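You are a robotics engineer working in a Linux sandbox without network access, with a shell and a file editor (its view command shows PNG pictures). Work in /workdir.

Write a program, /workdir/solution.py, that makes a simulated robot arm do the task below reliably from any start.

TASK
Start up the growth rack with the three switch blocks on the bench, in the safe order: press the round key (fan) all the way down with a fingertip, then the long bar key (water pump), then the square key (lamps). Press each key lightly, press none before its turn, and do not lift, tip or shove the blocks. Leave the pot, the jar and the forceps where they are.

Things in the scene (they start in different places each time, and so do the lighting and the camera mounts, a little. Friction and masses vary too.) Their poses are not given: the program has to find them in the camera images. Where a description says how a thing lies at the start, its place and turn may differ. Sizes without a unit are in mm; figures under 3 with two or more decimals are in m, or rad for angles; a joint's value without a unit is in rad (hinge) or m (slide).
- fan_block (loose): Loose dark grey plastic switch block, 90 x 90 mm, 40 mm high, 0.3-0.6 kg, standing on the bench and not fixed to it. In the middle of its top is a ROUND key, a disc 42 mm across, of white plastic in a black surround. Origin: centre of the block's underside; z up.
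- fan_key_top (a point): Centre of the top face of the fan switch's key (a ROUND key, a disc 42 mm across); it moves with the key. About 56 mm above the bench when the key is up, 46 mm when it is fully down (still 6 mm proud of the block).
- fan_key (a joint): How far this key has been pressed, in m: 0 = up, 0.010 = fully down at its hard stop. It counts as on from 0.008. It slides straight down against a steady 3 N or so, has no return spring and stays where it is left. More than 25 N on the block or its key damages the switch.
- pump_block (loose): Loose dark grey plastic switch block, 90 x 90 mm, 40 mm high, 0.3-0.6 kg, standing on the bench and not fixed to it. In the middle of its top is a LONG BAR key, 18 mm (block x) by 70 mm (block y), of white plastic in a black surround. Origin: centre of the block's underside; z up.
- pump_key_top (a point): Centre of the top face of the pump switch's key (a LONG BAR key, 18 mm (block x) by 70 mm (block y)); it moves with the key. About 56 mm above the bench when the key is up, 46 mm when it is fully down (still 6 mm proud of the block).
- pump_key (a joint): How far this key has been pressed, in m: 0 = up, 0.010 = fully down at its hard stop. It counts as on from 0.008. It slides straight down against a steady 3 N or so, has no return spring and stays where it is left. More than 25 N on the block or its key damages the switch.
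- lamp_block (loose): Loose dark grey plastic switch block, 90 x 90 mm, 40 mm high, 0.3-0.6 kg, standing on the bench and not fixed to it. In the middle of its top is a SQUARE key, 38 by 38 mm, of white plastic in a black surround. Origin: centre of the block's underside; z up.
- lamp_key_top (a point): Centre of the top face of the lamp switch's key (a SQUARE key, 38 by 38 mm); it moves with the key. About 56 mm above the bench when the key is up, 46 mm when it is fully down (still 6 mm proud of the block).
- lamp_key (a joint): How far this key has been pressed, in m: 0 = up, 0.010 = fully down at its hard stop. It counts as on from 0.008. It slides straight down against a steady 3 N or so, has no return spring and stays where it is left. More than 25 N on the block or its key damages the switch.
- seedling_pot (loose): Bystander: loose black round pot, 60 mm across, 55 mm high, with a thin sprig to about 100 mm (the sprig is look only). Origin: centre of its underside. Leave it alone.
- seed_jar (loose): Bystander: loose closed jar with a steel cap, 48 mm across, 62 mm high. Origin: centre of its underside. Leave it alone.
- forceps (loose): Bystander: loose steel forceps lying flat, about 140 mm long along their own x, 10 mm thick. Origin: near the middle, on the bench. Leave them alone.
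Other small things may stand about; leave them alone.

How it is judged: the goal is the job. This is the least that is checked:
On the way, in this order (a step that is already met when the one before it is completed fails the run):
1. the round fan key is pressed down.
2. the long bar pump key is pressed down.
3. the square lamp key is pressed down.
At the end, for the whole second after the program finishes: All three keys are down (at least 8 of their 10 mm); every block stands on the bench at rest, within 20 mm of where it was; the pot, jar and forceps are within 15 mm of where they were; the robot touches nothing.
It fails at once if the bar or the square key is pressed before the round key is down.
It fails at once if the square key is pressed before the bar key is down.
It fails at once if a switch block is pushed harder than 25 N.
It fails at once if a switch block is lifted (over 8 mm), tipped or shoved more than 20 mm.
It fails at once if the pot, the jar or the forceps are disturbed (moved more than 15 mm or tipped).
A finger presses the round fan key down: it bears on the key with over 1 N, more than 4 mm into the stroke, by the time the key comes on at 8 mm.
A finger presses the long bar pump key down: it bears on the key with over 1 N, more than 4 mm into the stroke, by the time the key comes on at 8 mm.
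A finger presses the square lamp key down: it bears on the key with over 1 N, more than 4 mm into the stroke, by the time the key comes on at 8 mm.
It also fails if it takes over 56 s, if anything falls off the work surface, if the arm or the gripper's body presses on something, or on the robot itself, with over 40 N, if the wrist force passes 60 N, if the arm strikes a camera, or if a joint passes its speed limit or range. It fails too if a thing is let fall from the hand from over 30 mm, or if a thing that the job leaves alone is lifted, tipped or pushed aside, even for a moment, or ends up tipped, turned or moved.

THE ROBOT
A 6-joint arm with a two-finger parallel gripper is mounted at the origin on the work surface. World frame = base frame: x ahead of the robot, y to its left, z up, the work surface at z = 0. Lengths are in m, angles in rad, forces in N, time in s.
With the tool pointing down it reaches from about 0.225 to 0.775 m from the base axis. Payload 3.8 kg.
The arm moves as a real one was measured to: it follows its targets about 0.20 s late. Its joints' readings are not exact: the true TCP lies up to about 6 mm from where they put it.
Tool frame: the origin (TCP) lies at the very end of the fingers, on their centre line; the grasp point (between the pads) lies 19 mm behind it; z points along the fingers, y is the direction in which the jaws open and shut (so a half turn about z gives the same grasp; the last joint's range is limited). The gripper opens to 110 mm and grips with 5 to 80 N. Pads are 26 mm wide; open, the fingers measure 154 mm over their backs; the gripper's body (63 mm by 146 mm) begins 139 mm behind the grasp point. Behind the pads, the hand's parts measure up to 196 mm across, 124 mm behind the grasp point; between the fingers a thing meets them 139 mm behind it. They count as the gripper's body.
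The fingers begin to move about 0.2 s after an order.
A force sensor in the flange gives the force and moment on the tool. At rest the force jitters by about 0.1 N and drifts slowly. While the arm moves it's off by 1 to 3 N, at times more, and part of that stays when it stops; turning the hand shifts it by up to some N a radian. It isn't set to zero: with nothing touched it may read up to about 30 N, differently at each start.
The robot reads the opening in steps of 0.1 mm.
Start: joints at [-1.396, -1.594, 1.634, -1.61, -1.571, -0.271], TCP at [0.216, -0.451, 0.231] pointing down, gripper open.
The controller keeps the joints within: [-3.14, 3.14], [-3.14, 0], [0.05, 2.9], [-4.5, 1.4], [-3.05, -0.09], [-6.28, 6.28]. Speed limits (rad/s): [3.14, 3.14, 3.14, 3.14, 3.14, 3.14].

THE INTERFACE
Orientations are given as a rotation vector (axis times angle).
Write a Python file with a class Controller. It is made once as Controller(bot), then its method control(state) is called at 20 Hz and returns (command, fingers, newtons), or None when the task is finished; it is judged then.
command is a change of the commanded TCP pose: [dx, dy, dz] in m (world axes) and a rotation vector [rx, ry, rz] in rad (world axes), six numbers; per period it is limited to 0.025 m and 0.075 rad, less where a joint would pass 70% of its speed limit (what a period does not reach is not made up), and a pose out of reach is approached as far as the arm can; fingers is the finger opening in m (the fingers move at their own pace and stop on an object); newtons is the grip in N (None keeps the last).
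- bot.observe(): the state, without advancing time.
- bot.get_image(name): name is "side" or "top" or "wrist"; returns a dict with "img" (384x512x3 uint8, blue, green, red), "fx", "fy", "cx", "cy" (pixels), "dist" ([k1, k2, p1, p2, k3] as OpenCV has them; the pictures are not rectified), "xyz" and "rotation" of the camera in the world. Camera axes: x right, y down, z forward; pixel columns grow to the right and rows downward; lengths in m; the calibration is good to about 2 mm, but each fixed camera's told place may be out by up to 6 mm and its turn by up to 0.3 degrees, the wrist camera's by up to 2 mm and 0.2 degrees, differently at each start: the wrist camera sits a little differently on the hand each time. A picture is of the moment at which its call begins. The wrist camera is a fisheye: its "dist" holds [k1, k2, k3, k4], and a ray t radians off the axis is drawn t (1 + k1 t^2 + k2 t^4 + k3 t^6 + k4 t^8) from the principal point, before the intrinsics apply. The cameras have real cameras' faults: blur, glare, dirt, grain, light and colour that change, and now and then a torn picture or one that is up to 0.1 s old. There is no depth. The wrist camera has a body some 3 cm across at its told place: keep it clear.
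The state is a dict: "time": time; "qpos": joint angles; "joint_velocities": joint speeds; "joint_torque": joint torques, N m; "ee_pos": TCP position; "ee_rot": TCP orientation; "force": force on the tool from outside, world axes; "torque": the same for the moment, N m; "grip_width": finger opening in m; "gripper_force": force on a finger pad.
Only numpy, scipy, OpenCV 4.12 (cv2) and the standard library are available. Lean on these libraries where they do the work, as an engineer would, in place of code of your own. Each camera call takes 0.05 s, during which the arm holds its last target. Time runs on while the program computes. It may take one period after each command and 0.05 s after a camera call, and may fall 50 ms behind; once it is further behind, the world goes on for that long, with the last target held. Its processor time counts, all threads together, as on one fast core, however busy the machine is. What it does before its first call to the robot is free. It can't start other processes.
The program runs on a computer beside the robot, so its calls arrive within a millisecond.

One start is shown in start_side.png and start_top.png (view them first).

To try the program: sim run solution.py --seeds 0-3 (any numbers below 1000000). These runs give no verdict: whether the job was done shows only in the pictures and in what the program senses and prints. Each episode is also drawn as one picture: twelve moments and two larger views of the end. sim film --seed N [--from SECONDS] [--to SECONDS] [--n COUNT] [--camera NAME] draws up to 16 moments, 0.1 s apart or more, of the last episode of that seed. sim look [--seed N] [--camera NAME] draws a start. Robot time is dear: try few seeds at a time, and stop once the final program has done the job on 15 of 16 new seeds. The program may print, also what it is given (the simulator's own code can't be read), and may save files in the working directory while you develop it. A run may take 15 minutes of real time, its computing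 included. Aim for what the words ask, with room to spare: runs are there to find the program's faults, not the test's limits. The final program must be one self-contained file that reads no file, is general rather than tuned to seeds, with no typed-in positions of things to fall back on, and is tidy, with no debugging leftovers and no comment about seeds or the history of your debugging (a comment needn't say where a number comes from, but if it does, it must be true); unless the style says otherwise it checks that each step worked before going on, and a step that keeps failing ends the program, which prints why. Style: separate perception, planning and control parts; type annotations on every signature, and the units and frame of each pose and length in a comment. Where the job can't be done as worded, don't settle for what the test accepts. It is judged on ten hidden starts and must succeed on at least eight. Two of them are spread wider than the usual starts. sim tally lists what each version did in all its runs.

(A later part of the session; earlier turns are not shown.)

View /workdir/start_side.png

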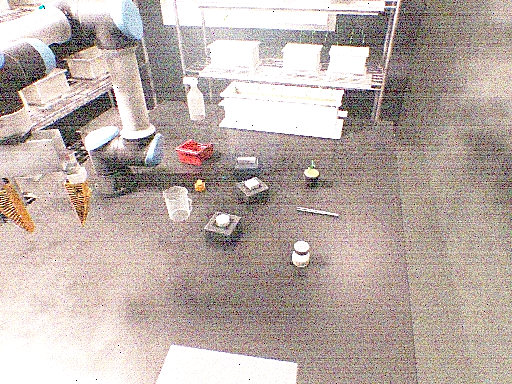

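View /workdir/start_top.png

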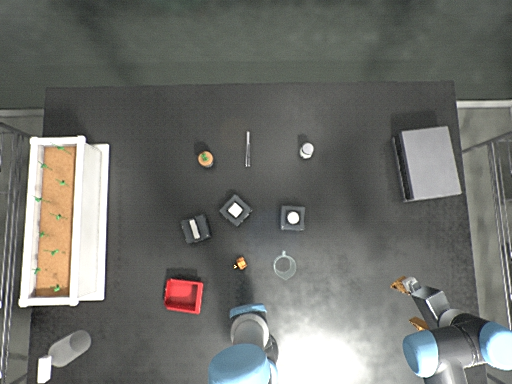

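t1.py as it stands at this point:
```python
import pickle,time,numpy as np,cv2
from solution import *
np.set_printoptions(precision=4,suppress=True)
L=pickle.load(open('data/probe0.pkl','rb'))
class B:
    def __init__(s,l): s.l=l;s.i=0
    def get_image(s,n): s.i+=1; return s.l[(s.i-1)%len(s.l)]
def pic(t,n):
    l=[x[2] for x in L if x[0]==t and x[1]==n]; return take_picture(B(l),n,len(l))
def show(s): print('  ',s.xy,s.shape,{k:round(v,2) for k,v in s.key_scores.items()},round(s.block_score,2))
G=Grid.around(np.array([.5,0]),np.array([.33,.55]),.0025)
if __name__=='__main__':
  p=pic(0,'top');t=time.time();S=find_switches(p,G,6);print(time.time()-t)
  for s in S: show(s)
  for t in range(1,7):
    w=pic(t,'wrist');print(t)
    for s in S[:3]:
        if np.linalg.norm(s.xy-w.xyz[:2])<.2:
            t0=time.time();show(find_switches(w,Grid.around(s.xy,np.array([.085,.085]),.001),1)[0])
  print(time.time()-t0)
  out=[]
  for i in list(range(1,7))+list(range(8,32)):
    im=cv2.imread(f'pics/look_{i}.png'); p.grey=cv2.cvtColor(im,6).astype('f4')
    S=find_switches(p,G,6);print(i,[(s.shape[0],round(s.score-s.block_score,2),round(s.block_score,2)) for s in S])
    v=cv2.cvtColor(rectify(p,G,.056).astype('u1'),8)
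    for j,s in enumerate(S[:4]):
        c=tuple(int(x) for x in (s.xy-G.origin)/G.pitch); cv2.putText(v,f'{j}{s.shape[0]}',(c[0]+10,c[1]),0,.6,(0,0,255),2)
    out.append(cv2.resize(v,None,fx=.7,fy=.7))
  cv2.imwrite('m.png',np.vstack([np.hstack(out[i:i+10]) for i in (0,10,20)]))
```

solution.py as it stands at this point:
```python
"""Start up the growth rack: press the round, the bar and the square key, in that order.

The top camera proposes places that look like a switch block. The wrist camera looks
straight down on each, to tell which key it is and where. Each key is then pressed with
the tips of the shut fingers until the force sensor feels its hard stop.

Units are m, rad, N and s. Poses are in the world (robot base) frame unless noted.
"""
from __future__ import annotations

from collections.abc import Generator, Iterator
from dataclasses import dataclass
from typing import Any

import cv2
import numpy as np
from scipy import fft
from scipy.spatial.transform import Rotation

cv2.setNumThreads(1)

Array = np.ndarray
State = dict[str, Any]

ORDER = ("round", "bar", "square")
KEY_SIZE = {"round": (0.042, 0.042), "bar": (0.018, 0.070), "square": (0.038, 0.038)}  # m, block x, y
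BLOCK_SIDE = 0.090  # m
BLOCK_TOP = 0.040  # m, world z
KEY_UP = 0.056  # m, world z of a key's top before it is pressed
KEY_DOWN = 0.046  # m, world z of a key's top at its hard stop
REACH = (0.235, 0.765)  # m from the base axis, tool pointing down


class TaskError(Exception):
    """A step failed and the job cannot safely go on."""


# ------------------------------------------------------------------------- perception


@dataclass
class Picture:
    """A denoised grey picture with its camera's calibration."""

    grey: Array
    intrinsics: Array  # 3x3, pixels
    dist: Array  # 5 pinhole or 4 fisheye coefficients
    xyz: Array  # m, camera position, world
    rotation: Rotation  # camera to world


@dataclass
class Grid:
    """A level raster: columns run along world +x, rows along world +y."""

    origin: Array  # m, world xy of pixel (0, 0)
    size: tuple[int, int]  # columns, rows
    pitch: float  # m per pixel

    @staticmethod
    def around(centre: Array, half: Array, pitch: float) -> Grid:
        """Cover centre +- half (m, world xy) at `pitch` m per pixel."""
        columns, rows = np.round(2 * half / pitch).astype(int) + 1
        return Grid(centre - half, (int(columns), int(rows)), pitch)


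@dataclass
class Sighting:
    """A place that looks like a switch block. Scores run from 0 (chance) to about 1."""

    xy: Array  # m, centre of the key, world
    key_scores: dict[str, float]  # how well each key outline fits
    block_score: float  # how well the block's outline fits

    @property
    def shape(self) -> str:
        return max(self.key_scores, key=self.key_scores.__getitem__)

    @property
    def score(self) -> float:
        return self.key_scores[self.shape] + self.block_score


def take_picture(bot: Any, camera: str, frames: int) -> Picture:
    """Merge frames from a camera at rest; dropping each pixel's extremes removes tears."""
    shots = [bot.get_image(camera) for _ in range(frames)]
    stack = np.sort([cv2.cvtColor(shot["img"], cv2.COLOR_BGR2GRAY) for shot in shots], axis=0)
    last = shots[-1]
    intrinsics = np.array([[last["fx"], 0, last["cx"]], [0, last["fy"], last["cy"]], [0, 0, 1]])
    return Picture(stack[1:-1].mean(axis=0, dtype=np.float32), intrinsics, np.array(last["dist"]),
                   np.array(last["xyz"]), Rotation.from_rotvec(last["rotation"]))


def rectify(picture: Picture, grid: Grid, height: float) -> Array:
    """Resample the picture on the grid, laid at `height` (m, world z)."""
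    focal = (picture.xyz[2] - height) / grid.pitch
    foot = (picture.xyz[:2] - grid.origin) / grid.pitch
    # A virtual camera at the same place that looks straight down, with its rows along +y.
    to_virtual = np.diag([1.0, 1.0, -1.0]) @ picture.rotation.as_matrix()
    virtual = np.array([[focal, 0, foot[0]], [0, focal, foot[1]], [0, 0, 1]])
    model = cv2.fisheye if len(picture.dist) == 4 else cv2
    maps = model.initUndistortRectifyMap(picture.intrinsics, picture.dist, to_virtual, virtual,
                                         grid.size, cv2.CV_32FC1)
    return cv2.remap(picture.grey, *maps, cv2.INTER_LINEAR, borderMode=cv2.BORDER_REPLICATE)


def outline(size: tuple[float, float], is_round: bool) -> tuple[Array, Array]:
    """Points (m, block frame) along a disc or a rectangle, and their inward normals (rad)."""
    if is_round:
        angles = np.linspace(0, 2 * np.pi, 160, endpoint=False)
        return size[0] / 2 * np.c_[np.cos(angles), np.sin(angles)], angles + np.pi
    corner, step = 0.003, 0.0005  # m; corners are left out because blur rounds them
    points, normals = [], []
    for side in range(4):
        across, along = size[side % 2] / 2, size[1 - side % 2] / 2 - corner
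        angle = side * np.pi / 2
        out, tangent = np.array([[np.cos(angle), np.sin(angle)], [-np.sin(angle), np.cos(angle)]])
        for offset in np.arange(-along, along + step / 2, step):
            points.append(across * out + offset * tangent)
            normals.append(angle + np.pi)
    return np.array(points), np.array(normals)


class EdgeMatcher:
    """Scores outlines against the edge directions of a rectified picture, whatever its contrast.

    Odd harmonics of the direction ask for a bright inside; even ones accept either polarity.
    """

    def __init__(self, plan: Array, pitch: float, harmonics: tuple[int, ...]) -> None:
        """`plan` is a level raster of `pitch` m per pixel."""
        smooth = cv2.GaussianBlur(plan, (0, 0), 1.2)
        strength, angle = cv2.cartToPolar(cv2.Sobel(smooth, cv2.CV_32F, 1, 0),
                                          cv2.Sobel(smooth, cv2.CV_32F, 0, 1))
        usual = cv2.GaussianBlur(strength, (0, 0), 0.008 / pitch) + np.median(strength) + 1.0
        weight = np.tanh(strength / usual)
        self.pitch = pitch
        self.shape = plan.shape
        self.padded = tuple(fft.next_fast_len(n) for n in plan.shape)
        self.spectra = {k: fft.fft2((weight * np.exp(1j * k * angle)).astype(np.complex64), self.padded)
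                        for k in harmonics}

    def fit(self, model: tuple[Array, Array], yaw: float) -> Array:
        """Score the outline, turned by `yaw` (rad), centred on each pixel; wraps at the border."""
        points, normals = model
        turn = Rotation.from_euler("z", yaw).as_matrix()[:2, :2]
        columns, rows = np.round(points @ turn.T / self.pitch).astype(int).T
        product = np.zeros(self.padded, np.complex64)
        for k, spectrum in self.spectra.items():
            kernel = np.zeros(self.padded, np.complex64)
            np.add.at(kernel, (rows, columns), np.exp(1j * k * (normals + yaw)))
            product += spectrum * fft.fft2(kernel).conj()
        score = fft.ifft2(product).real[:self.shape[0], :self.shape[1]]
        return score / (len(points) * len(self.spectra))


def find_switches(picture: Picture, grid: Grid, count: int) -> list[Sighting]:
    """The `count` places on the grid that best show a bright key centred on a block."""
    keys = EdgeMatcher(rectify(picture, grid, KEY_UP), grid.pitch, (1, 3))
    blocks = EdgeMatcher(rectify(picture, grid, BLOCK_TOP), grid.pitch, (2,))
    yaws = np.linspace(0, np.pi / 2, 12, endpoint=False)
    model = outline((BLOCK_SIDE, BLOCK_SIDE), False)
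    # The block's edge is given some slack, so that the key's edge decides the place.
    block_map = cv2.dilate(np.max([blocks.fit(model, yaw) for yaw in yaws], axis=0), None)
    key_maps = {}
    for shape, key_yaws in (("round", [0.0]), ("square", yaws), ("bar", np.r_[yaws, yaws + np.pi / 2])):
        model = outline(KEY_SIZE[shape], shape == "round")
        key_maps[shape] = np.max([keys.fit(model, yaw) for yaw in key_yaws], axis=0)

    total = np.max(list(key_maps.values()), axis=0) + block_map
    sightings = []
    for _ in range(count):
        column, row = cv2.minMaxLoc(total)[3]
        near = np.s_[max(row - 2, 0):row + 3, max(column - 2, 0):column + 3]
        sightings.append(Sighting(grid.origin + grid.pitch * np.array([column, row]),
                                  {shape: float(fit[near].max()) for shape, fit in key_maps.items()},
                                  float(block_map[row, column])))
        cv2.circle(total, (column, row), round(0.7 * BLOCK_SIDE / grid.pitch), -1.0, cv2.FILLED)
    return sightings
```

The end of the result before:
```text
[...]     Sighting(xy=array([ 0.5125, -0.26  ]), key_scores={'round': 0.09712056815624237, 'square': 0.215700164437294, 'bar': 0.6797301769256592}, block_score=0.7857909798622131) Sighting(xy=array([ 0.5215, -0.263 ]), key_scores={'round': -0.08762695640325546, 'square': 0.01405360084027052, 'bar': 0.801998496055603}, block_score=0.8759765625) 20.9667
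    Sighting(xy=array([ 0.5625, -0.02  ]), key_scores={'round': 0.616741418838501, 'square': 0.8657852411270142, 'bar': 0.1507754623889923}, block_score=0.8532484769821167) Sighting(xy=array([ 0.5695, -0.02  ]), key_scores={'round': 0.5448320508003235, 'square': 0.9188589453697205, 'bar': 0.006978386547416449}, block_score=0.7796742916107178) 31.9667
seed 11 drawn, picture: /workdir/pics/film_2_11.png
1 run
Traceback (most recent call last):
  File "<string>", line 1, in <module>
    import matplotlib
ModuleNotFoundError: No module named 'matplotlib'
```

```bash
cd /workdir; python3 -c "
import pickle,numpy as np
np.set_printoptions(precision=2,suppress=True,linewidth=150)
for L in pickle.load(open('data/press.pkl','rb')):
    a=np.array(L); a[:,1:5]*=1000; a[:,5:]-=a[0,5:]; a[:,2:4]-=a[0,2:4]
    n=len(a); print(a[list(range(0,n-40,5))+list(range(n-40,n-6))])
"
```

View /workdir/pics/film_2_11.png

```text
[[ 6.42 64.    0.    0.   64.05  0.    0.    0.  ]
 [ 6.67 63.5   0.01 -0.01 63.83 -0.22  0.01  0.05]
 [ 6.92 63.    0.02 -0.   63.38  0.24  0.16 -0.33]
 [ 7.17 62.5   0.   -0.01 62.88 -0.17  0.18 -0.32]
 [ 7.42 62.    0.    0.01 62.37 -0.03 -0.15 -0.1 ]
 [ 7.67 61.5   0.01 -0.   61.89  0.09 -0.13 -0.04]
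 [ 7.92 61.    0.02 -0.   61.38  0.23 -0.39 -0.5 ]
 [ 8.17 60.5   0.01 -0.01 60.88  0.6  -0.49 -0.18]
 [ 8.42 60.    0.   -0.   60.38  0.33 -0.85 -0.1 ]
 [ 8.67 59.5   0.02 -0.   59.9  -0.03 -0.6  -0.48]
 [ 8.92 59.    0.01 -0.   59.38  0.07 -0.72 -0.27]
 [ 9.17 58.5   0.02 -0.02 58.88 -0.   -0.75 -0.07]
 [ 9.42 58.    0.03 -0.01 58.39  0.07 -0.5   0.16]
 [ 9.67 57.5   0.02  0.   57.89  0.09 -0.34  0.05]
 [ 9.92 57.    0.02 -0.   57.38 -0.55 -0.13  0.44]
 [10.17 56.5  -0.   -0.01 56.88 -0.24 -0.19  0.61]
 [10.42 56.    0.06  0.01 56.45 -0.35  0.11  1.95]
 [10.67 55.5   0.12  0.03 56.05 -0.53 -0.4   2.91]
 [10.92 55.    0.1   0.03 55.53 -0.38 -0.78  2.51]
 [11.17 54.5   0.1   0.03 55.04 -0.44 -0.82  2.63]
 [11.42 54.    0.11  0.03 54.54 -0.23 -0.93  2.44]
 [11.67 53.5   0.11  0.02 54.03 -0.09 -0.85  2.23]
 [11.92 53.    0.11  0.03 53.54 -0.12 -0.82  2.64]
 [12.17 52.5   0.11  0.04 53.04 -0.04 -0.7   2.98]
 [12.42 52.    0.12  0.04 52.55  0.09 -0.87  2.77]
 [12.67 51.5   0.11  0.03 52.05 -0.28 -0.85  1.99]
 [12.92 51.    0.11  0.03 51.54 -0.4  -0.53  2.2 ]
 [13.17 50.5   0.12  0.03 51.04 -0.2  -0.3   2.54]
 [13.42 50.    0.13  0.04 50.56 -0.35 -0.25  2.22]
 [13.67 49.5   0.11  0.03 50.04 -0.61 -0.44  2.31]
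 [13.92 49.    0.11  0.03 49.54 -0.51 -0.39  2.05]
 [14.17 48.5   0.11  0.03 49.04 -0.66 -0.59  2.34]
 [14.42 48.    0.12  0.03 48.55 -0.72 -0.42  2.52]
 [14.67 47.5   0.1   0.03 48.03 -0.48 -0.55  3.02]
 [14.82 47.2   0.1   0.02 47.73 -0.37 -0.42  3.28]
 [14.87 47.1   0.12  0.02 47.64 -0.41 -0.19  3.06]
 [14.92 47.    0.12  0.03 47.54 -0.24 -0.27  3.44]
 [14.97 46.9   0.11  0.02 47.43 -0.22 -0.42  3.3 ]
 [15.02 46.8   0.12  0.04 47.34 -0.45 -0.52  3.2 ]
 [15.07 46.7   0.1   0.02 47.24 -0.41 -0.3   3.1 ]
 [15.12 46.6   0.12  0.03 47.14 -0.44 -0.39  3.2 ]
 [15.17 46.5   0.1   0.04 47.03 -0.51 -0.48  3.17]
 [15.22 46.4   0.12  0.02 46.94 -0.6  -0.33  3.09]
 [15.27 46.3   0.13  0.04 46.85 -0.64 -0.24  3.89]
 [15.32 46.2   0.14  0.05 46.78 -0.67 -0.51  4.86]
 [15.37 46.1   0.18  0.04 46.73 -1.09 -0.69  5.63]
 [15.42 46.    0.19  0.06 46.66 -1.28 -0.87  6.31]
 [15.47 45.9   0.21  0.07 46.61 -1.63 -0.97  7.04]
 [15.52 45.9   0.24  0.08 46.55 -2.02 -0.88  7.94]
 [15.57 45.9   0.26  0.09 46.5  -1.85 -0.97  8.58]
 [15.62 45.9   0.28  0.1  46.47 -2.14 -0.99  9.14]
 [15.67 45.9   0.3   0.09 46.45 -2.16 -1.1   9.59]
 [15.72 45.9   0.3   0.08 46.42 -2.22 -1.21  9.86]
 [15.77 45.9   0.3   0.09 46.41 -2.22 -1.35  9.75]
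 [15.82 45.9   0.31  0.09 46.41 -2.16 -1.38  9.91]
 [15.87 45.9   0.31  0.09 46.41 -2.18 -1.22  9.95]
 [15.92 45.9   0.31  0.11 46.42 -2.31 -1.38  9.96]
 [15.97 45.9   0.31  0.09 46.4  -2.38 -1.45 10.  ]
 [16.02 45.9   0.32  0.1  46.41 -2.19 -1.32 10.11]
 [16.07 45.9   0.31  0.1  46.41 -2.21 -1.51 10.11]
 [16.12 46.3   0.31  0.1  46.41 -2.31 -1.33 10.07]
 [16.17 46.7   0.31  0.1  46.44 -2.08 -1.33  9.58]
 [16.22 47.1   0.27  0.09 46.51 -1.84 -1.15  7.95]
 [16.27 47.5   0.2   0.05 46.65 -1.35 -1.13  5.76]
 [16.32 47.9   0.16  0.03 46.83 -0.62 -0.48  3.59]
 [16.37 48.3   0.06  0.02 47.02  0.26 -0.29  1.34]
 [16.42 48.7   0.03  0.01 47.27  0.23  0.26 -0.36]
 [16.47 49.1   0.02  0.   47.6  -0.03  0.06 -0.29]]
[[23.07 64.    0.    0.   64.06  0.    0.    0.  ]
 [23.32 63.   -0.   -0.01 63.67 -0.04 -0.08 -0.39]
 [23.57 62.   -0.    0.01 62.77  0.    0.46 -0.35]
 [23.82 61.   -0.01 -0.02 61.77 -0.32  0.69 -0.41]
 [24.07 60.   -0.01 -0.02 60.78 -0.08  0.6  -0.53]
 [24.32 59.    0.    0.01 59.77 -0.36  0.86 -0.03]
 [24.57 58.   -0.    0.   58.77 -0.16  0.59 -0.15]
 [24.82 57.   -0.   -0.   57.8  -0.72  0.08 -0.61]
 [25.07 56.    0.02 -0.02 56.82  0.03  0.38  0.52]
 [25.32 55.    0.07 -0.06 55.99 -0.82 -0.06  2.12]
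 [25.57 54.    0.09 -0.08 55.02 -0.96  0.19  2.54]
 [25.82 53.    0.09 -0.07 54.   -0.77  0.53  3.07]
 [26.07 52.    0.08 -0.06 52.99 -0.8   0.42  3.15]
 [26.32 51.    0.09 -0.07 51.99 -1.36  0.16  3.21]
 [26.57 50.    0.09 -0.08 50.99 -0.99  0.58  2.43]
 [26.82 49.    0.08 -0.07 49.98 -0.69  0.73  2.82]
 [27.07 48.    0.09 -0.07 48.99 -0.7   0.75  2.43]
 [27.12 47.8   0.08 -0.06 48.79 -0.96  0.83  2.62]
 [27.17 47.6   0.08 -0.08 48.59 -0.69  0.85  2.55]
 [27.22 47.4   0.09 -0.09 48.39 -0.4   0.52  2.67]
 [27.27 47.2   0.08 -0.08 48.2  -0.37  0.68  2.78]
 [27.32 47.    0.09 -0.08 47.99 -0.42  0.7   2.71]
 [27.37 46.8   0.09 -0.08 47.8  -0.33  0.69  2.63]
 [27.42 46.6   0.09 -0.07 47.59 -0.45  0.81  2.74]
 [27.47 46.4   0.08 -0.08 47.4  -0.46  0.94  2.4 ]
 [27.52 46.2   0.08 -0.09 47.19 -0.43  0.63  2.26]
 [27.57 46.    0.09 -0.09 46.99 -0.62  0.41  1.95]
 [27.62 45.8   0.09 -0.08 46.8  -0.47  0.03  2.98]
 [27.67 45.6   0.12 -0.11 46.66 -1.02  0.47  4.43]
 [27.72 45.4   0.15 -0.14 46.54 -1.1   0.8   5.7 ]
 [27.77 45.2   0.2  -0.16 46.43 -1.6   1.21  6.82]
 [27.82 45.2   0.23 -0.19 46.33 -1.87  1.19  8.24]
 [27.87 45.2   0.26 -0.23 46.23 -1.91  1.54  9.35]
 [27.92 45.2   0.28 -0.24 46.17 -2.42  1.71 10.18]
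 [27.97 45.2   0.3  -0.25 46.12 -2.75  1.98 10.73]
 [28.02 45.2   0.3  -0.25 46.09 -2.85  2.12 11.14]
 [28.07 45.2   0.31 -0.27 46.09 -2.87  2.15 11.65]
 [28.12 45.2   0.3  -0.27 46.06 -3.02  2.19 11.51]
 [28.17 45.2   0.31 -0.26 46.06 -2.75  2.27 11.42]
 [28.22 45.2   0.32 -0.29 46.07 -2.76  2.14 11.75]
 [28.27 45.2   0.32 -0.27 46.07 -2.99  2.07 11.68]
 [28.32 45.2   0.31 -0.27 46.06 -3.05  2.11 11.74]
 [28.37 45.2   0.32 -0.27 46.05 -3.01  2.09 11.84]
 [28.42 45.6   0.32 -0.27 46.05 -2.96  2.17 11.74]
 [28.47 46.    0.32 -0.27 46.09 -3.01  2.24 11.31]
 [28.52 46.4   0.31 -0.26 46.18 -2.63  2.3  10.32]
 [28.57 46.8   0.24 -0.2  46.28 -2.67  2.06  8.59]
 [28.62 47.2   0.21 -0.17 46.45 -2.16  1.91  6.31]
 [28.67 47.6   0.15 -0.13 46.64 -1.67  1.26  4.45]
 [28.72 48.    0.09 -0.1  46.84 -0.91  1.27  2.39]
 [28.77 48.4   0.06 -0.04 47.09 -0.56  0.87  0.97]]
[[34.02 64.    0.    0.   64.05  0.    0.    0.  ]
 [34.27 63.25  0.01 -0.   63.76 -0.09 -0.03 -0.04]
 [34.52 62.5   0.   -0.03 63.07 -0.21  0.17 -0.2 ]
 [34.77 61.75  0.01 -0.02 62.33 -0.02  0.47 -0.49]
 [35.02 61.    0.01 -0.01 61.59  0.07  0.67 -0.24]
 [35.27 60.25 -0.01 -0.02 60.84 -0.02  0.74 -0.15]
 [35.52 59.5   0.01 -0.01 60.09  0.26  0.55 -0.5 ]
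 [35.77 58.75 -0.   -0.   59.33  0.11  0.64 -0.55]
 [36.02 58.    0.   -0.01 58.59  0.14  0.16 -0.38]
 [36.27 57.25  0.   -0.02 57.84  0.09  0.18 -0.77]
 [36.52 56.5   0.01 -0.   57.09  0.17  0.43 -0.6 ]
 [36.77 55.75  0.02 -0.03 56.35 -0.16  0.03  0.18]
 [37.02 55.    0.09 -0.04 55.77 -0.88  0.16  1.87]
 [37.27 54.25  0.09 -0.04 55.03 -0.92  0.64  1.99]
 [37.52 53.5   0.1  -0.03 54.28 -0.99  0.42  2.07]
 [37.77 52.75  0.09 -0.04 53.51 -0.71  0.65  2.16]
 [38.02 52.    0.1  -0.03 52.8  -1.2   0.5   2.49]
 [38.27 51.25  0.1  -0.02 52.03 -1.11  0.97  2.05]
 [38.52 50.5   0.11 -0.04 51.28 -1.02  0.8   2.44]
 [38.77 49.75  0.11 -0.05 50.53 -1.07  0.5   2.73]
 [39.02 49.    0.12 -0.04 49.8  -0.78  0.59  2.72]
 [39.27 48.25  0.11 -0.04 49.03 -0.95  0.47  2.78]
 [39.52 47.5   0.11 -0.04 48.27 -0.84  0.54  2.51]
 [39.57 47.35  0.1  -0.03 48.14 -1.    0.43  2.79]
 [39.62 47.2   0.11 -0.05 47.98 -1.12  0.51  2.93]
 [39.67 47.05  0.13 -0.04 47.85 -0.97  0.65  2.56]
 [39.72 46.9   0.11 -0.04 47.69 -1.27  0.51  2.69]
 [39.77 46.75  0.1  -0.03 47.53 -1.24  0.58  2.53]
 [39.82 46.6   0.1  -0.03 47.38 -0.89  0.59  2.54]
 [39.87 46.45  0.11 -0.04 47.24 -0.99  0.62  2.71]
 [39.92 46.3   0.11 -0.05 47.1  -1.38  0.35  2.73]
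 [39.97 46.15  0.11 -0.05 46.93 -1.09  0.64  2.65]
 [40.02 46.    0.14 -0.05 46.83 -1.22  0.67  4.  ]
 [40.07 45.85  0.16 -0.06 46.73 -1.75  0.66  5.06]
 [40.12 45.7   0.18 -0.07 46.64 -1.93  0.85  6.17]
 [40.17 45.55  0.22 -0.06 46.57 -2.32  0.8   6.91]
 [40.22 45.55  0.26 -0.08 46.5  -2.77  0.95  8.16]
 [40.27 45.55  0.31 -0.09 46.45 -2.85  1.24  8.93]
 [40.32 45.55  0.32 -0.1  46.39 -3.21  1.11  9.64]
 [40.37 45.55  0.33 -0.1  46.36 -3.31  1.38 10.14]
 [40.42 45.55  0.34 -0.1  46.35 -3.63  1.32 10.61]
 [40.47 45.55  0.34 -0.1  46.32 -3.58  1.32 10.55]
 [40.52 45.55  0.36 -0.1  46.32 -3.66  1.41 10.62]
 [40.57 45.55  0.34 -0.11 46.3  -3.75  1.36 10.66]
 [40.62 45.55  0.35 -0.11 46.31 -3.53  1.28 10.77]
 [40.67 45.55  0.35 -0.1  46.32 -3.68  1.43 10.72]
 [40.72 45.55  0.35 -0.11 46.3  -3.69  1.39 10.94]
 [40.77 45.55  0.35 -0.1  46.33 -3.78  1.29 10.74]
 [40.82 45.95  0.36 -0.1  46.31 -3.54  1.28 10.76]
 [40.87 46.35  0.35 -0.1  46.35 -3.59  1.36 10.45]
 [40.92 46.75  0.31 -0.1  46.41 -3.08  1.13  9.19]
 [40.97 47.15  0.26 -0.09 46.55 -2.48  1.28  7.05]
 [41.02 47.55  0.18 -0.05 46.67 -2.05  0.98  5.12]
 [41.07 47.95  0.12 -0.03 46.86 -1.01  0.59  2.89]
 [41.12 48.35  0.07 -0.02 47.08 -0.46  0.37  0.85]
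 [41.17 48.75  0.01 -0.   47.31  0.16  0.3  -0.49]]
```

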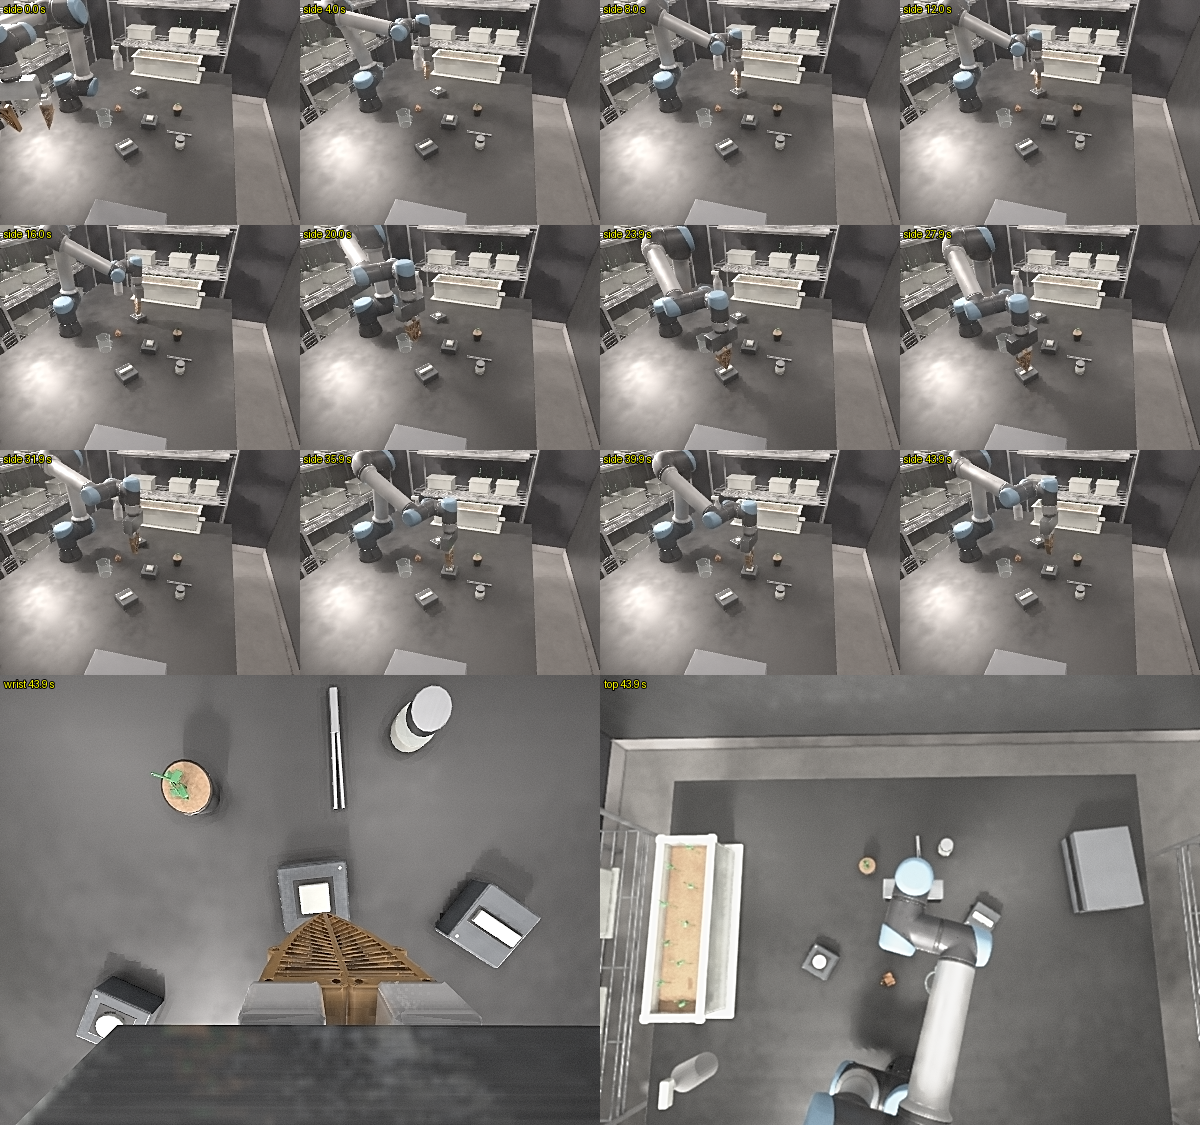

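```bash
cd /workdir; for s in 7 9 11 14 18 21 24 28; do sim look --seed $s --camera side; done | tail -1; cat > t2.py <<'E'
from t1 import *
p=pic(0,'side')
for s in find_switches(p,G,6): show(s)
out=[]
for i in range(56,64):
    im=cv2.imread(f'pics/look_{i}.png'); p.grey=cv2.cvtColor(im,6).astype('f4')
    S=find_switches(p,G,6);print(i,[(s.shape[0],round(s.score-s.block_score,2),round(s.block_score,2)) for s in S])
    v=cv2.cvtColor(rectify(p,G,.056).astype('u1'),8)
    for j,s in enumerate(S[:4]):
        c=tuple(int(x) for x in (s.xy-G.origin)/G.pitch); cv2.putText(v,f'{j}{s.shape[0]}',(c[0]+10,c[1]),0,.6,(0,0,255),2)
    out.append(v)
cv2.imwrite('m.png',np.vstack([np.hstack(out[:4]),np.hstack(out[4:])]))
E
python3 t2.py
```

View /workdir/m.png

```text
picture: /workdir/pics/look_63.png
   [ 0.5925 -0.2   ] round {'round': 0.81, 'square': 0.63, 'bar': 0.26} 0.77
   [0.61   0.1425] square {'round': 0.66, 'square': 0.85, 'bar': 0.19} 0.68
   [0.4825 0.2875] bar {'round': 0.26, 'square': 0.41, 'bar': 0.81} 0.6
   [ 0.74   -0.1675] round {'round': 0.91, 'square': 0.62, 'bar': 0.13} 0.15
   [0.63   0.0825] bar {'round': 0.14, 'square': 0.25, 'bar': 0.69} 0.34
   [0.505 0.225] bar {'round': 0.16, 'square': 0.36, 'bar': 0.46} 0.44
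56 [('r', 0.86, 0.78), ('b', 0.66, 0.65), ('s', 0.61, 0.71), ('r', 0.92, 0.15), ('b', 0.83, 0.07), ('b', 0.6, 0.3)]
57 [('r', 0.95, 0.76), ('s', 0.77, 0.76), ('b', 0.8, 0.68), ('r', 0.93, 0.16), ('b', 0.59, 0.44), ('b', 0.65, 0.3)]
58 [('b', 0.87, 0.83), ('s', 0.88, 0.81), ('r', 0.72, 0.68), ('r', 0.94, 0.18), ('b', 0.63, 0.22), ('b', 0.69, 0.15)]
59 [('b', 0.86, 0.82), ('r', 0.78, 0.73), ('s', 0.56, 0.75), ('r', 0.91, 0.13), ('b', 0.59, 0.33), ('b', 0.78, 0.08)]
60 [('s', 0.7, 0.8), ('b', 0.62, 0.59), ('r', 0.62, 0.58), ('r', 0.91, 0.19), ('b', 0.64, 0.39), ('b', 0.65, 0.29)]
61 [('r', 0.9, 0.74), ('s', 0.83, 0.6), ('b', 0.7, 0.36), ('r', 0.85, 0.13), ('b', 0.69, 0.14), ('b', 0.56, 0.09)]
62 [('s', 0.86, 0.7), ('b', 0.85, 0.67), ('r', 0.78, 0.67), ('r', 0.88, 0.17), ('b', 0.64, 0.36), ('b', 0.8, 0.04)]
63 [('b', 0.9, 0.73), ('r', 0.77, 0.77), ('s', 0.84, 0.64), ('r', 0.92, 0.17), ('b', 0.81, 0.12), ('b', 0.63, 0.32)]
```

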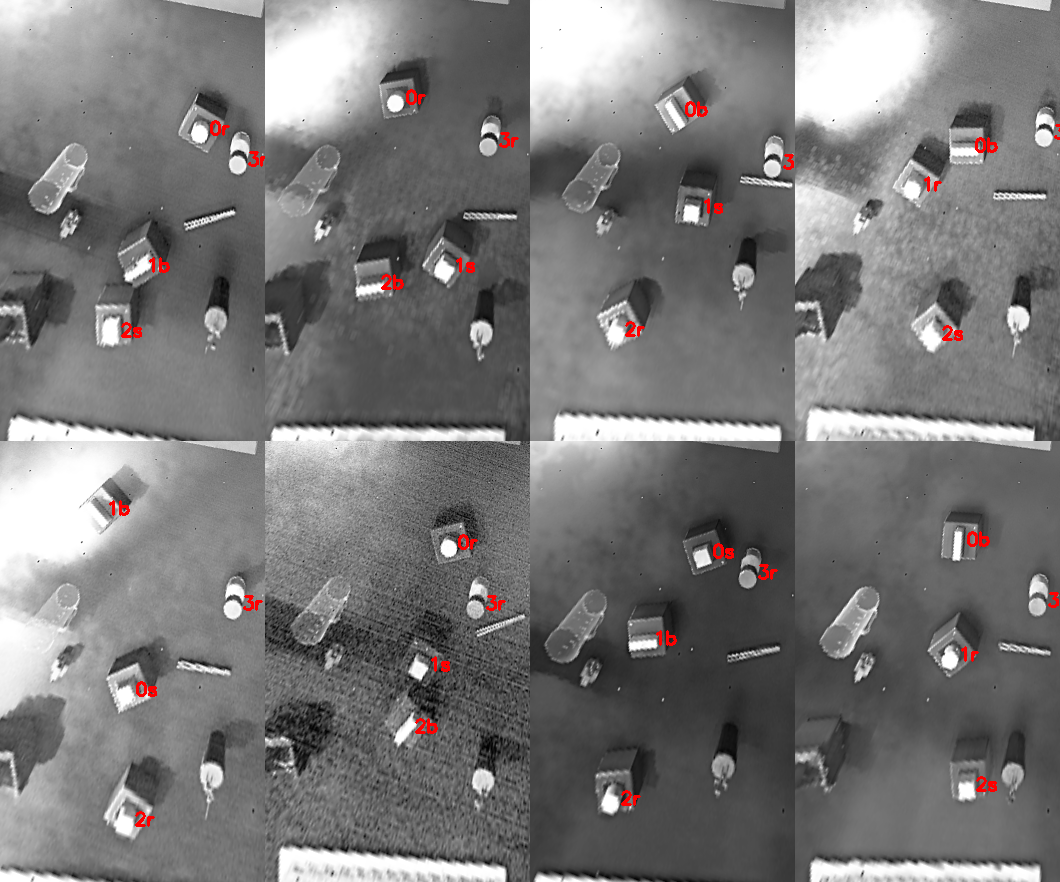

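```bash
cd /workdir; python3 - <<'E'
s=open('perc.py').read()
s=s.replace('''The top camera proposes places that look like a switch block. The wrist camera looks
straight down on each, to tell which key it is and where. Each key is then pressed with
the tips of the shut fingers until the force sensor feels its hard stop.''','''The fixed cameras propose places that look like a switch block. The wrist camera looks
straight down on each, to tell which key it is and where. Each key is then pressed with
the tips of the shut fingers, and the force record must show that it reached its hard stop.''')
s=s.replace('''from __future__ import annotations

from collections.abc import Generator, Iterator
from dataclasses import dataclass
from typing import Any
''','''from collections.abc import Generator
from typing import Any, NamedTuple
''')
import re
s=re.sub(r'@dataclass\nclass (\w+):',r'class \1(NamedTuple):',s)
s=s.replace('pitch: float) -> Grid:','pitch: float) -> "Grid":')
s=s.replace('''State = dict[str, Any]
''','''State = dict[str, Any]
Motion = Generator[Array, None, Any]  # yields one TCP step (m, rad; world axes) per period
''')
s=s.replace("REACH = (0.235, 0.765)","REACH = (0.225, 0.775)")
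s=s.replace('''        return self.key_scores[self.shape] + self.block_score
''','''        return self.key_scores[self.shape] * self.block_score

    @property
    def is_clear(self) -> bool:
        """Whether a block is there, and one key shape fits well and better than the others."""
        second, best = sorted(self.key_scores.values())[-2:]
        return self.block_score > 0.45 and best > 0.6 and best - second > 0.15
''')
s+='''

def survey(bot: Any) -> list[Sighting]:
    """What the two fixed cameras take for switches, anywhere ahead of the robot."""
    grid = Grid.around(np.array([0.48, 0.0]), np.array([0.36, 0.60]), 0.0025)
    return [sighting for camera in ("top", "side")
            for sighting in find_switches(take_picture(bot, camera, 7), grid, 5)]


def look_closely(bot: Any, xy: Array) -> Sighting:
    """What the wrist camera sees around `xy` (m, world)."""
    grid = Grid.around(xy, np.array([0.095, 0.095]), 0.001)
    return find_switches(take_picture(bot, "wrist", 5), grid, 1)[0]


def wrist_camera_offset(bot: Any) -> Array:
    """The wrist camera's position (m) in the tool frame."""
    camera, state = bot.get_image("wrist")["xyz"], bot.observe()
    return Rotation.from_rotvec(state["ee_rot"]).inv().apply(camera - np.array(state["ee_pos"]))


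def felt_stroke(heights: Array, forces: Array) -> float:
    """How far (m) the key gave way, from a press that ended on a hard stop; 0 if it did not.

    `heights` are TCP z (m, world) and `forces` the upward force (N) over its level at rest.
    The key's drag shows as a step in the force; the stroke runs from there to the stop.
    """
    sliding = forces[heights > heights[-1] + 0.001]
    splits = np.arange(3, len(sliding) - 3)
    if len(splits) == 0:
        return 0.0
    onset = min(splits, key=lambda i: sliding[:i].var() * i + sliding[i:].var() * (len(sliding) - i))
    drag = sliding[onset:].mean() - sliding[:onset].mean()
    return float(heights[onset] - heights[-1]) if drag > 1.2 else 0.0


# --------------------------------------------------------------------------- planning

PERIOD = 0.05  # s
TRAVEL_HEIGHT = 0.17  # m, world z of the TCP; clears the things on the bench
PRESS_START = KEY_UP + 0.009  # m, world z of the TCP; clears a key despite the arm's error
TURN_SPEED = 1.1  # rad/s, peak
VIEW_SHIFTS = (0.0, 0.06, -0.06)  # m, sideways steps of the wrist camera that move the glare
LIKELY = 0.3  # score from which a place is worth more than one view


class Pose(NamedTuple):
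    """A TCP pose with the tool pointing down."""

    xyz: Array  # m, world
    heading: float  # rad about world z; the wrist camera sits on this side of the hand

    @property
    def rotation(self) -> Rotation:
        """Tool to world."""
        return Rotation.from_euler("yz", [np.pi, self.heading])


def azimuth(xy: Array) -> float:
    """Bearing (rad) of a world point (m) from the base."""
    return float(np.arctan2(xy[1], xy[0]))


def pose_over(xy: Array, height: float) -> Pose:
    """The fingertips over `xy` (m, world) at `height` (m, world z), camera outward."""
    return Pose(np.r_[xy, height], azimuth(xy))


def viewing_pose(xy: Array, camera_offset: Array, shift: float) -> Pose:
    """The wrist camera (offset in m, tool frame) over `xy` (m, world), `shift` m to one side."""
    over = pose_over(xy, TRAVEL_HEIGHT)
    tcp = xy - over.rotation.apply(camera_offset + [0.0, shift, 0.0])[:2]
    tcp *= max(1.0, (REACH[0] + 0.02) / np.linalg.norm(tcp))
    return Pose(np.r_[tcp, TRAVEL_HEIGHT], over.heading)


def places_to_inspect(sightings: list[Sighting]) -> list[Sighting]:
    """Distinct places in reach: the best three in one sweep, then the others as reserves."""
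    places: list[Sighting] = []
    for sighting in sorted(sightings, key=lambda s: -s.score):
        is_new = all(np.linalg.norm(sighting.xy - p.xy) > BLOCK_SIDE / 2 for p in places)
        if is_new and REACH[0] < np.linalg.norm(sighting.xy) < REACH[1]:
            places.append(sighting)
    return sorted(places[:3], key=lambda s: azimuth(s.xy)) + places[3:]


def path(start: Pose, goal: Pose, speed: float) -> list[Pose]:
    """A pose per period, on a smooth arc about the base, at no more than `speed` (m/s)."""
    first, last = (np.array([np.hypot(*p.xyz[:2]), azimuth(p.xyz), p.xyz[2], p.heading])
                   for p in (start, goal))
    change = last - first
    length = np.linalg.norm(change[:3] * [1.0, max(first[0], last[0]), 1.0])
    duration = np.pi / 2 * max(length / speed, abs(change[3]) / TURN_SPEED)
    phases = np.linspace(0, np.pi, max(int(np.ceil(duration / PERIOD)), 8) + 1)[1:]
    return [Pose(np.array([radius * np.cos(bearing), radius * np.sin(bearing), z]), heading)
            for radius, bearing, z, heading in first + np.outer((1 - np.cos(phases)) / 2, change)]


# ---------------------------------------------------------------------------- control

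TRAVEL_SPEED = 0.45  # m/s, peak
VERTICAL_SPEED = 0.18  # m/s, peak
BUMP_FORCE = 12.0  # N of change that means an obstacle during a descent
PRESS_FORCE = 7.5  # N at which a press stands still
STOP_FORCE = 6.0  # N that, if it lasts, means the hard stop
PRESS_GAIN = 0.0007  # m/s of descent per N short of PRESS_FORCE
PRESS_FLOOR = KEY_DOWN - 0.009  # m, world z below which the TCP is never sent
PRESS_TIMEOUT = 12.0  # s
FULL_STROKE = (0.009, 0.012)  # m, felt strokes that pass for the key's whole travel
PRESS_TRIES = 3
GRIP = 40.0  # N, holds the fingers shut
DEADLINE = 53.0  # s; leaves time to lift clear


class Arm:
    """Motion primitives. Keeps the commanded pose, since commands are changes of it."""

    def __init__(self, state: State) -> None:
        self.state = state
        self.position = np.array(state["ee_pos"])  # m, commanded, world
        self.rotation = Rotation.from_rotvec(state["ee_rot"])  # commanded, tool to world

    @property
    def pose(self) -> Pose:
        return Pose(self.position, azimuth(self.rotation.apply([-1.0, 0.0, 0.0])))

    @property
    def force(self) -> Array:
        """The raw wrist force (N, world axes)."""
        return np.array(self.state["force"])

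    def step_to(self, pose: Pose) -> Array:
        step = np.r_[pose.xyz - self.position, (pose.rotation * self.rotation.inv()).as_rotvec()]
        self.position, self.rotation = pose.xyz, pose.rotation
        return step

    def move(self, goal: Pose, speed: float, guarded: bool = False) -> Motion:
        """Go to `goal` at up to `speed` (m/s) and check the arrival; if guarded, stop at a bump."""
        unloaded = self.force
        for pose in path(self.pose, goal, speed) + [goal] * 30:
            yield self.step_to(pose)
            if guarded and np.linalg.norm(self.force - unloaded) > BUMP_FORCE:
                raise TaskError("the hand met an obstacle on its way down")
            if pose is goal and np.linalg.norm(self.state["ee_pos"] - goal.xyz) < 0.0006:
                return
        raise TaskError(f"the arm did not reach {np.round(goal.xyz, 3)}")

    def rise(self) -> Motion:
        """Go straight up to the travel height."""
        yield from self.move(Pose(np.r_[self.position[:2], TRAVEL_HEIGHT], self.pose.heading),
                             VERTICAL_SPEED)

    def wait(self, periods: int) -> Motion:
        """Stand still; returns the mean wrist force (N, world axes) meanwhile."""
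        forces = []
        for _ in range(periods):
            yield np.zeros(6)
            forces.append(self.force)
        return np.mean(forces, axis=0)

    def push_to_stop(self) -> Motion:
        """Sink, slower as the force grows, until something holds.

        Returns the record of TCP heights (m, world z) and upward forces (N).
        """
        yield from self.wait(2)
        unloaded = yield from self.wait(5)
        heights, forces = [], []
        for _ in range(round(PRESS_TIMEOUT / PERIOD)):
            heights.append(self.state["ee_pos"][2])
            forces.append((self.force - unloaded)[2])
            if min(forces[-7:]) > STOP_FORCE:
                return np.array(heights), np.array(forces)
            if self.position[2] < PRESS_FLOOR:
                break
            drop = PRESS_GAIN * np.clip(PRESS_FORCE - forces[-1], 0.0, PRESS_FORCE) * PERIOD
            yield self.step_to(Pose(self.position - [0.0, 0.0, drop], self.pose.heading))
        raise TaskError("the fingertips found no hard stop under the key")


class Controller:
    """Finds all three keys, then presses them in order."""

    def __init__(self, bot: Any) -> None:
        self.bot = bot
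        self.arm = Arm(bot.observe())
        self.program = self.start_up_rack()
        self.failed = False

    def control(self, state: State) -> tuple[Array, float, float] | None:
        self.arm.state = state
        try:
            if state["time"] > DEADLINE and not self.failed:
                raise TaskError("out of time")
            step = next(self.program, None)
        except TaskError as error:
            print(f"Stopping: {error}")
            if self.failed:
                return None
            self.failed, self.program = True, self.arm.rise()
            step = next(self.program)
        return None if step is None else (step, 0.0, GRIP)

    def start_up_rack(self) -> Motion:
        keys = yield from self.locate_keys()
        if self.arm.state["grip_width"] > 0.003:
            raise TaskError("the fingers did not shut")
        for shape in ORDER:
            yield from self.press(shape, keys[shape])
        print("All three keys are down.")

    def locate_keys(self) -> Motion:
        """Returns each key's xy (m, world) as the wrist camera sees it, by shape."""
        camera_offset = wrist_camera_offset(self.bot)
        keys: dict[str, Array] = {}
        for place in places_to_inspect(survey(self.bot)):
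            seen = yield from self.inspect(place, camera_offset)
            if seen is None:
                continue
            if np.linalg.norm(keys.setdefault(seen.shape, seen.xy) - seen.xy) > BLOCK_SIDE / 2:
                raise TaskError(f"two keys look {seen.shape}, so the safe order is unknown")
            if len(keys) == len(ORDER):
                return keys
        raise TaskError(f"keys not found: {', '.join(s for s in ORDER if s not in keys)}")

    def inspect(self, place: Sighting, camera_offset: Array) -> Motion:
        """Returns a clear wrist sighting of the place, or None. The offset is in m, tool frame."""
        for shift in VIEW_SHIFTS if place.score > LIKELY else VIEW_SHIFTS[:1]:
            yield from self.arm.move(viewing_pose(place.xy, camera_offset, shift), TRAVEL_SPEED)
            yield from self.arm.wait(2)  # a picture may be two periods old
            seen = look_closely(self.bot, place.xy)
            if seen.is_clear:
                return seen
        return None

    def press(self, shape: str, xy: Array) -> Motion:
        """Press the key at `xy` (m, world) to its hard stop, check that, and lift clear.

        A whole stroke proves the press. Failing that, two presses in a row must end at one
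        height, and that must be the height of a key that is down.
        """
        yield from self.arm.move(pose_over(xy, TRAVEL_HEIGHT), TRAVEL_SPEED)
        last_stop = np.inf
        for attempt in range(PRESS_TRIES):
            yield from self.arm.move(pose_over(xy, PRESS_START), VERTICAL_SPEED, guarded=attempt == 0)
            heights, forces = yield from self.arm.push_to_stop()
            stroke, stop = felt_stroke(heights, forces), heights[-1]
            print(f"{shape} key: stroke {stroke * 1000:.1f} mm, stop at z = {stop * 1000:.1f} mm, "
                  f"peak {forces.max():.1f} N")
            stays_down = abs(stop - last_stop) < 0.0007 and abs(stop - KEY_DOWN) < 0.004
            if FULL_STROKE[0] < stroke < FULL_STROKE[1] or stays_down:
                yield from self.arm.rise()
                return
            last_stop = stop
        raise TaskError(f"the {shape} key did not go all the way down")
'''
open('solution.py','w').write(s)
E
cat > devtail.py <<'E'

import pickle as _pk, os as _os
_lc=look_closely; _pi=places_to_inspect; _tp=take_picture; _fs=felt_stroke
_rec={'pics':[],'press':[],'views':[]}
def _f(s): return f"{np.round(s.xy,4)} {s.shape} "+' '.join(f'{v:.2f}' for v in s.key_scores.values())+f' blk {s.block_score:.2f}'
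def look_closely(bot,xy):
    s=_lc(bot,xy); print(' wrist',_f(s),'d',np.round((s.xy-xy)*1000),'t',bot.observe()['time']); _rec['views'].append((s.xy,s.shape,tuple(_rec['pics'][-1]))); return s
def places_to_inspect(S):
    P=_pi(S); print(' places',[(p.shape[0],round(p.score,2)) for p in P]); return P
def take_picture(*a):
    p=_tp(*a); _rec['pics'].append(tuple(p)); return p
def felt_stroke(h,f):
    _rec['press'].append((h,f)); return _fs(h,f)
_C=Controller
class Controller(_C):
    def control(self,st):
        r=super().control(st)
        if r is None: _pk.dump(_rec,open(f'data/run{len(_os.listdir("data"))}.pkl','wb'))
        return r
E
cat solution.py devtail.py > dev.py; sim run dev.py --seeds 18-21
```

```text
seed 18: ran (39.5 s, 0.5 s of it while the program computed)
  peaks (forces smoothed over 0.04 s; joint_speed as a share of its limit): {'wrist_N': 10.75, 'joint_speed': 0.29}
  printed:
     places [('b', 0.48), ('s', 0.63), ('r', 0.52), ('b', 0.22)]
     wrist [ 0.407  -0.3595] bar -0.03 0.05 0.96 blk 0.71 d [ 2. -7.] t 2.8
     wrist [0.518 0.063] square 0.60 0.98 0.04 blk 0.86 d [ 3. -7.] t 5.0
     wrist [0.5395 0.353 ] round 0.99 0.61 -0.03 blk 0.95 d [  2. -12.] t 6.9
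    round key: stroke 10.4 mm, stop at z = 46.5 mm, peak 9.2 N
    bar key: stroke 10.3 mm, stop at z = 46.3 mm, peak 9.1 N
    square key: stroke 10.0 mm, stop at z = 46.4 mm, peak 10.4 N
    All three keys are down.
seed 19: ran (37.59 s, 0.39 s of it while the program computed)
  peaks (forces smoothed over 0.04 s; joint_speed as a share of its limit): {'wrist_N': 9.86, 'joint_speed': 0.26}
  printed:
     places [('b', 0.64), ('r', 0.79), ('s', 0.76), ('b', 0.28), ('b', 0.19), ('r', 0.15)]
     wrist [ 0.579  -0.1885] bar -0.12 0.03 0.98 blk 0.88 d [-1. -6.] t 3.4417
     wrist [0.584  0.0095] round 0.99 0.61 -0.04 blk 0.91 d [-1. -3.] t 4.9417
     wrist [0.5565 0.284 ] square 0.59 0.98 0.03 blk 0.95 d [-1. -1.] t 6.6417
    round key: stroke 10.0 mm, stop at z = 46.5 mm, peak 9.2 N
    bar key: stroke 9.6 mm, stop at z = 46.4 mm, peak 9.1 N
    square key: stroke 10.2 mm, stop at z = 46.5 mm, peak 9.0 N
    All three keys are down.
seed 20: ran (36.72 s, 0.52 s of it while the program computed)
  peaks (forces smoothed over 0.04 s; joint_speed as a share of its limit): {'wrist_N': 12.39, 'joint_speed': 0.25}
  printed:
     places [('b', 0.72), ('s', 0.75), ('r', 0.79), ('b', 0.26), ('r', 0.13), ('b', 0.11)]
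     wrist [ 0.606 -0.179] bar -0.08 0.01 0.96 blk 0.87 d [ 1. 11.] t 3.6167
     wrist [0.4465 0.0285] square 0.57 0.99 0.03 blk 0.94 d [4. 6.] t 5.3667
     wrist [0.553 0.177] round 0.99 0.59 -0.03 blk 0.87 d [3. 7.] t 6.9167
    round key: stroke 10.1 mm, stop at z = 46.4 mm, peak 10.1 N
    bar key: stroke 10.1 mm, stop at z = 46.5 mm, peak 9.5 N
    square key: stroke 10.4 mm, stop at z = 46.3 mm, peak 11.6 N
    All three keys are down.
seed 21: ran (38.78 s, 0.48 s of it while the program computed)
  peaks (forces smoothed over 0.04 s; joint_speed as a share of its limit): {'wrist_N': 9.79, 'joint_speed': 0.23}
  printed:
     places [('r', 0.78), ('s', 0.77), ('b', 0.65), ('b', 0.26), ('b', 0.15), ('r', 0.14)]
     wrist [ 0.632  -0.2725] round 0.99 0.57 0.00 blk 0.84 d [7. 5.] t 3.5333
     wrist [0.5675 0.031 ] square 0.60 0.98 0.03 blk 0.88 d [ 0. -4.] t 5.4333
     wrist [0.542  0.1835] bar -0.11 0.01 0.98 blk 0.89 d [-3. -4.] t 6.7833
    round key: stroke 10.0 mm, stop at z = 46.7 mm, peak 8.7 N
    bar key: stroke 9.9 mm, stop at z = 46.3 mm, peak 9.3 N
    square key: stroke 9.9 mm, stop at z = 46.4 mm, peak 9.6 N
    All three keys are down.
seed 18 drawn, picture: /workdir/pics/film_6_18.png
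seed 19 drawn, picture: /workdir/pics/film_6_19.png
seed 20 drawn, picture: /workdir/pics/film_6_20.png
seed 21 drawn, picture: /workdir/pics/film_6_21.png
4 run
```

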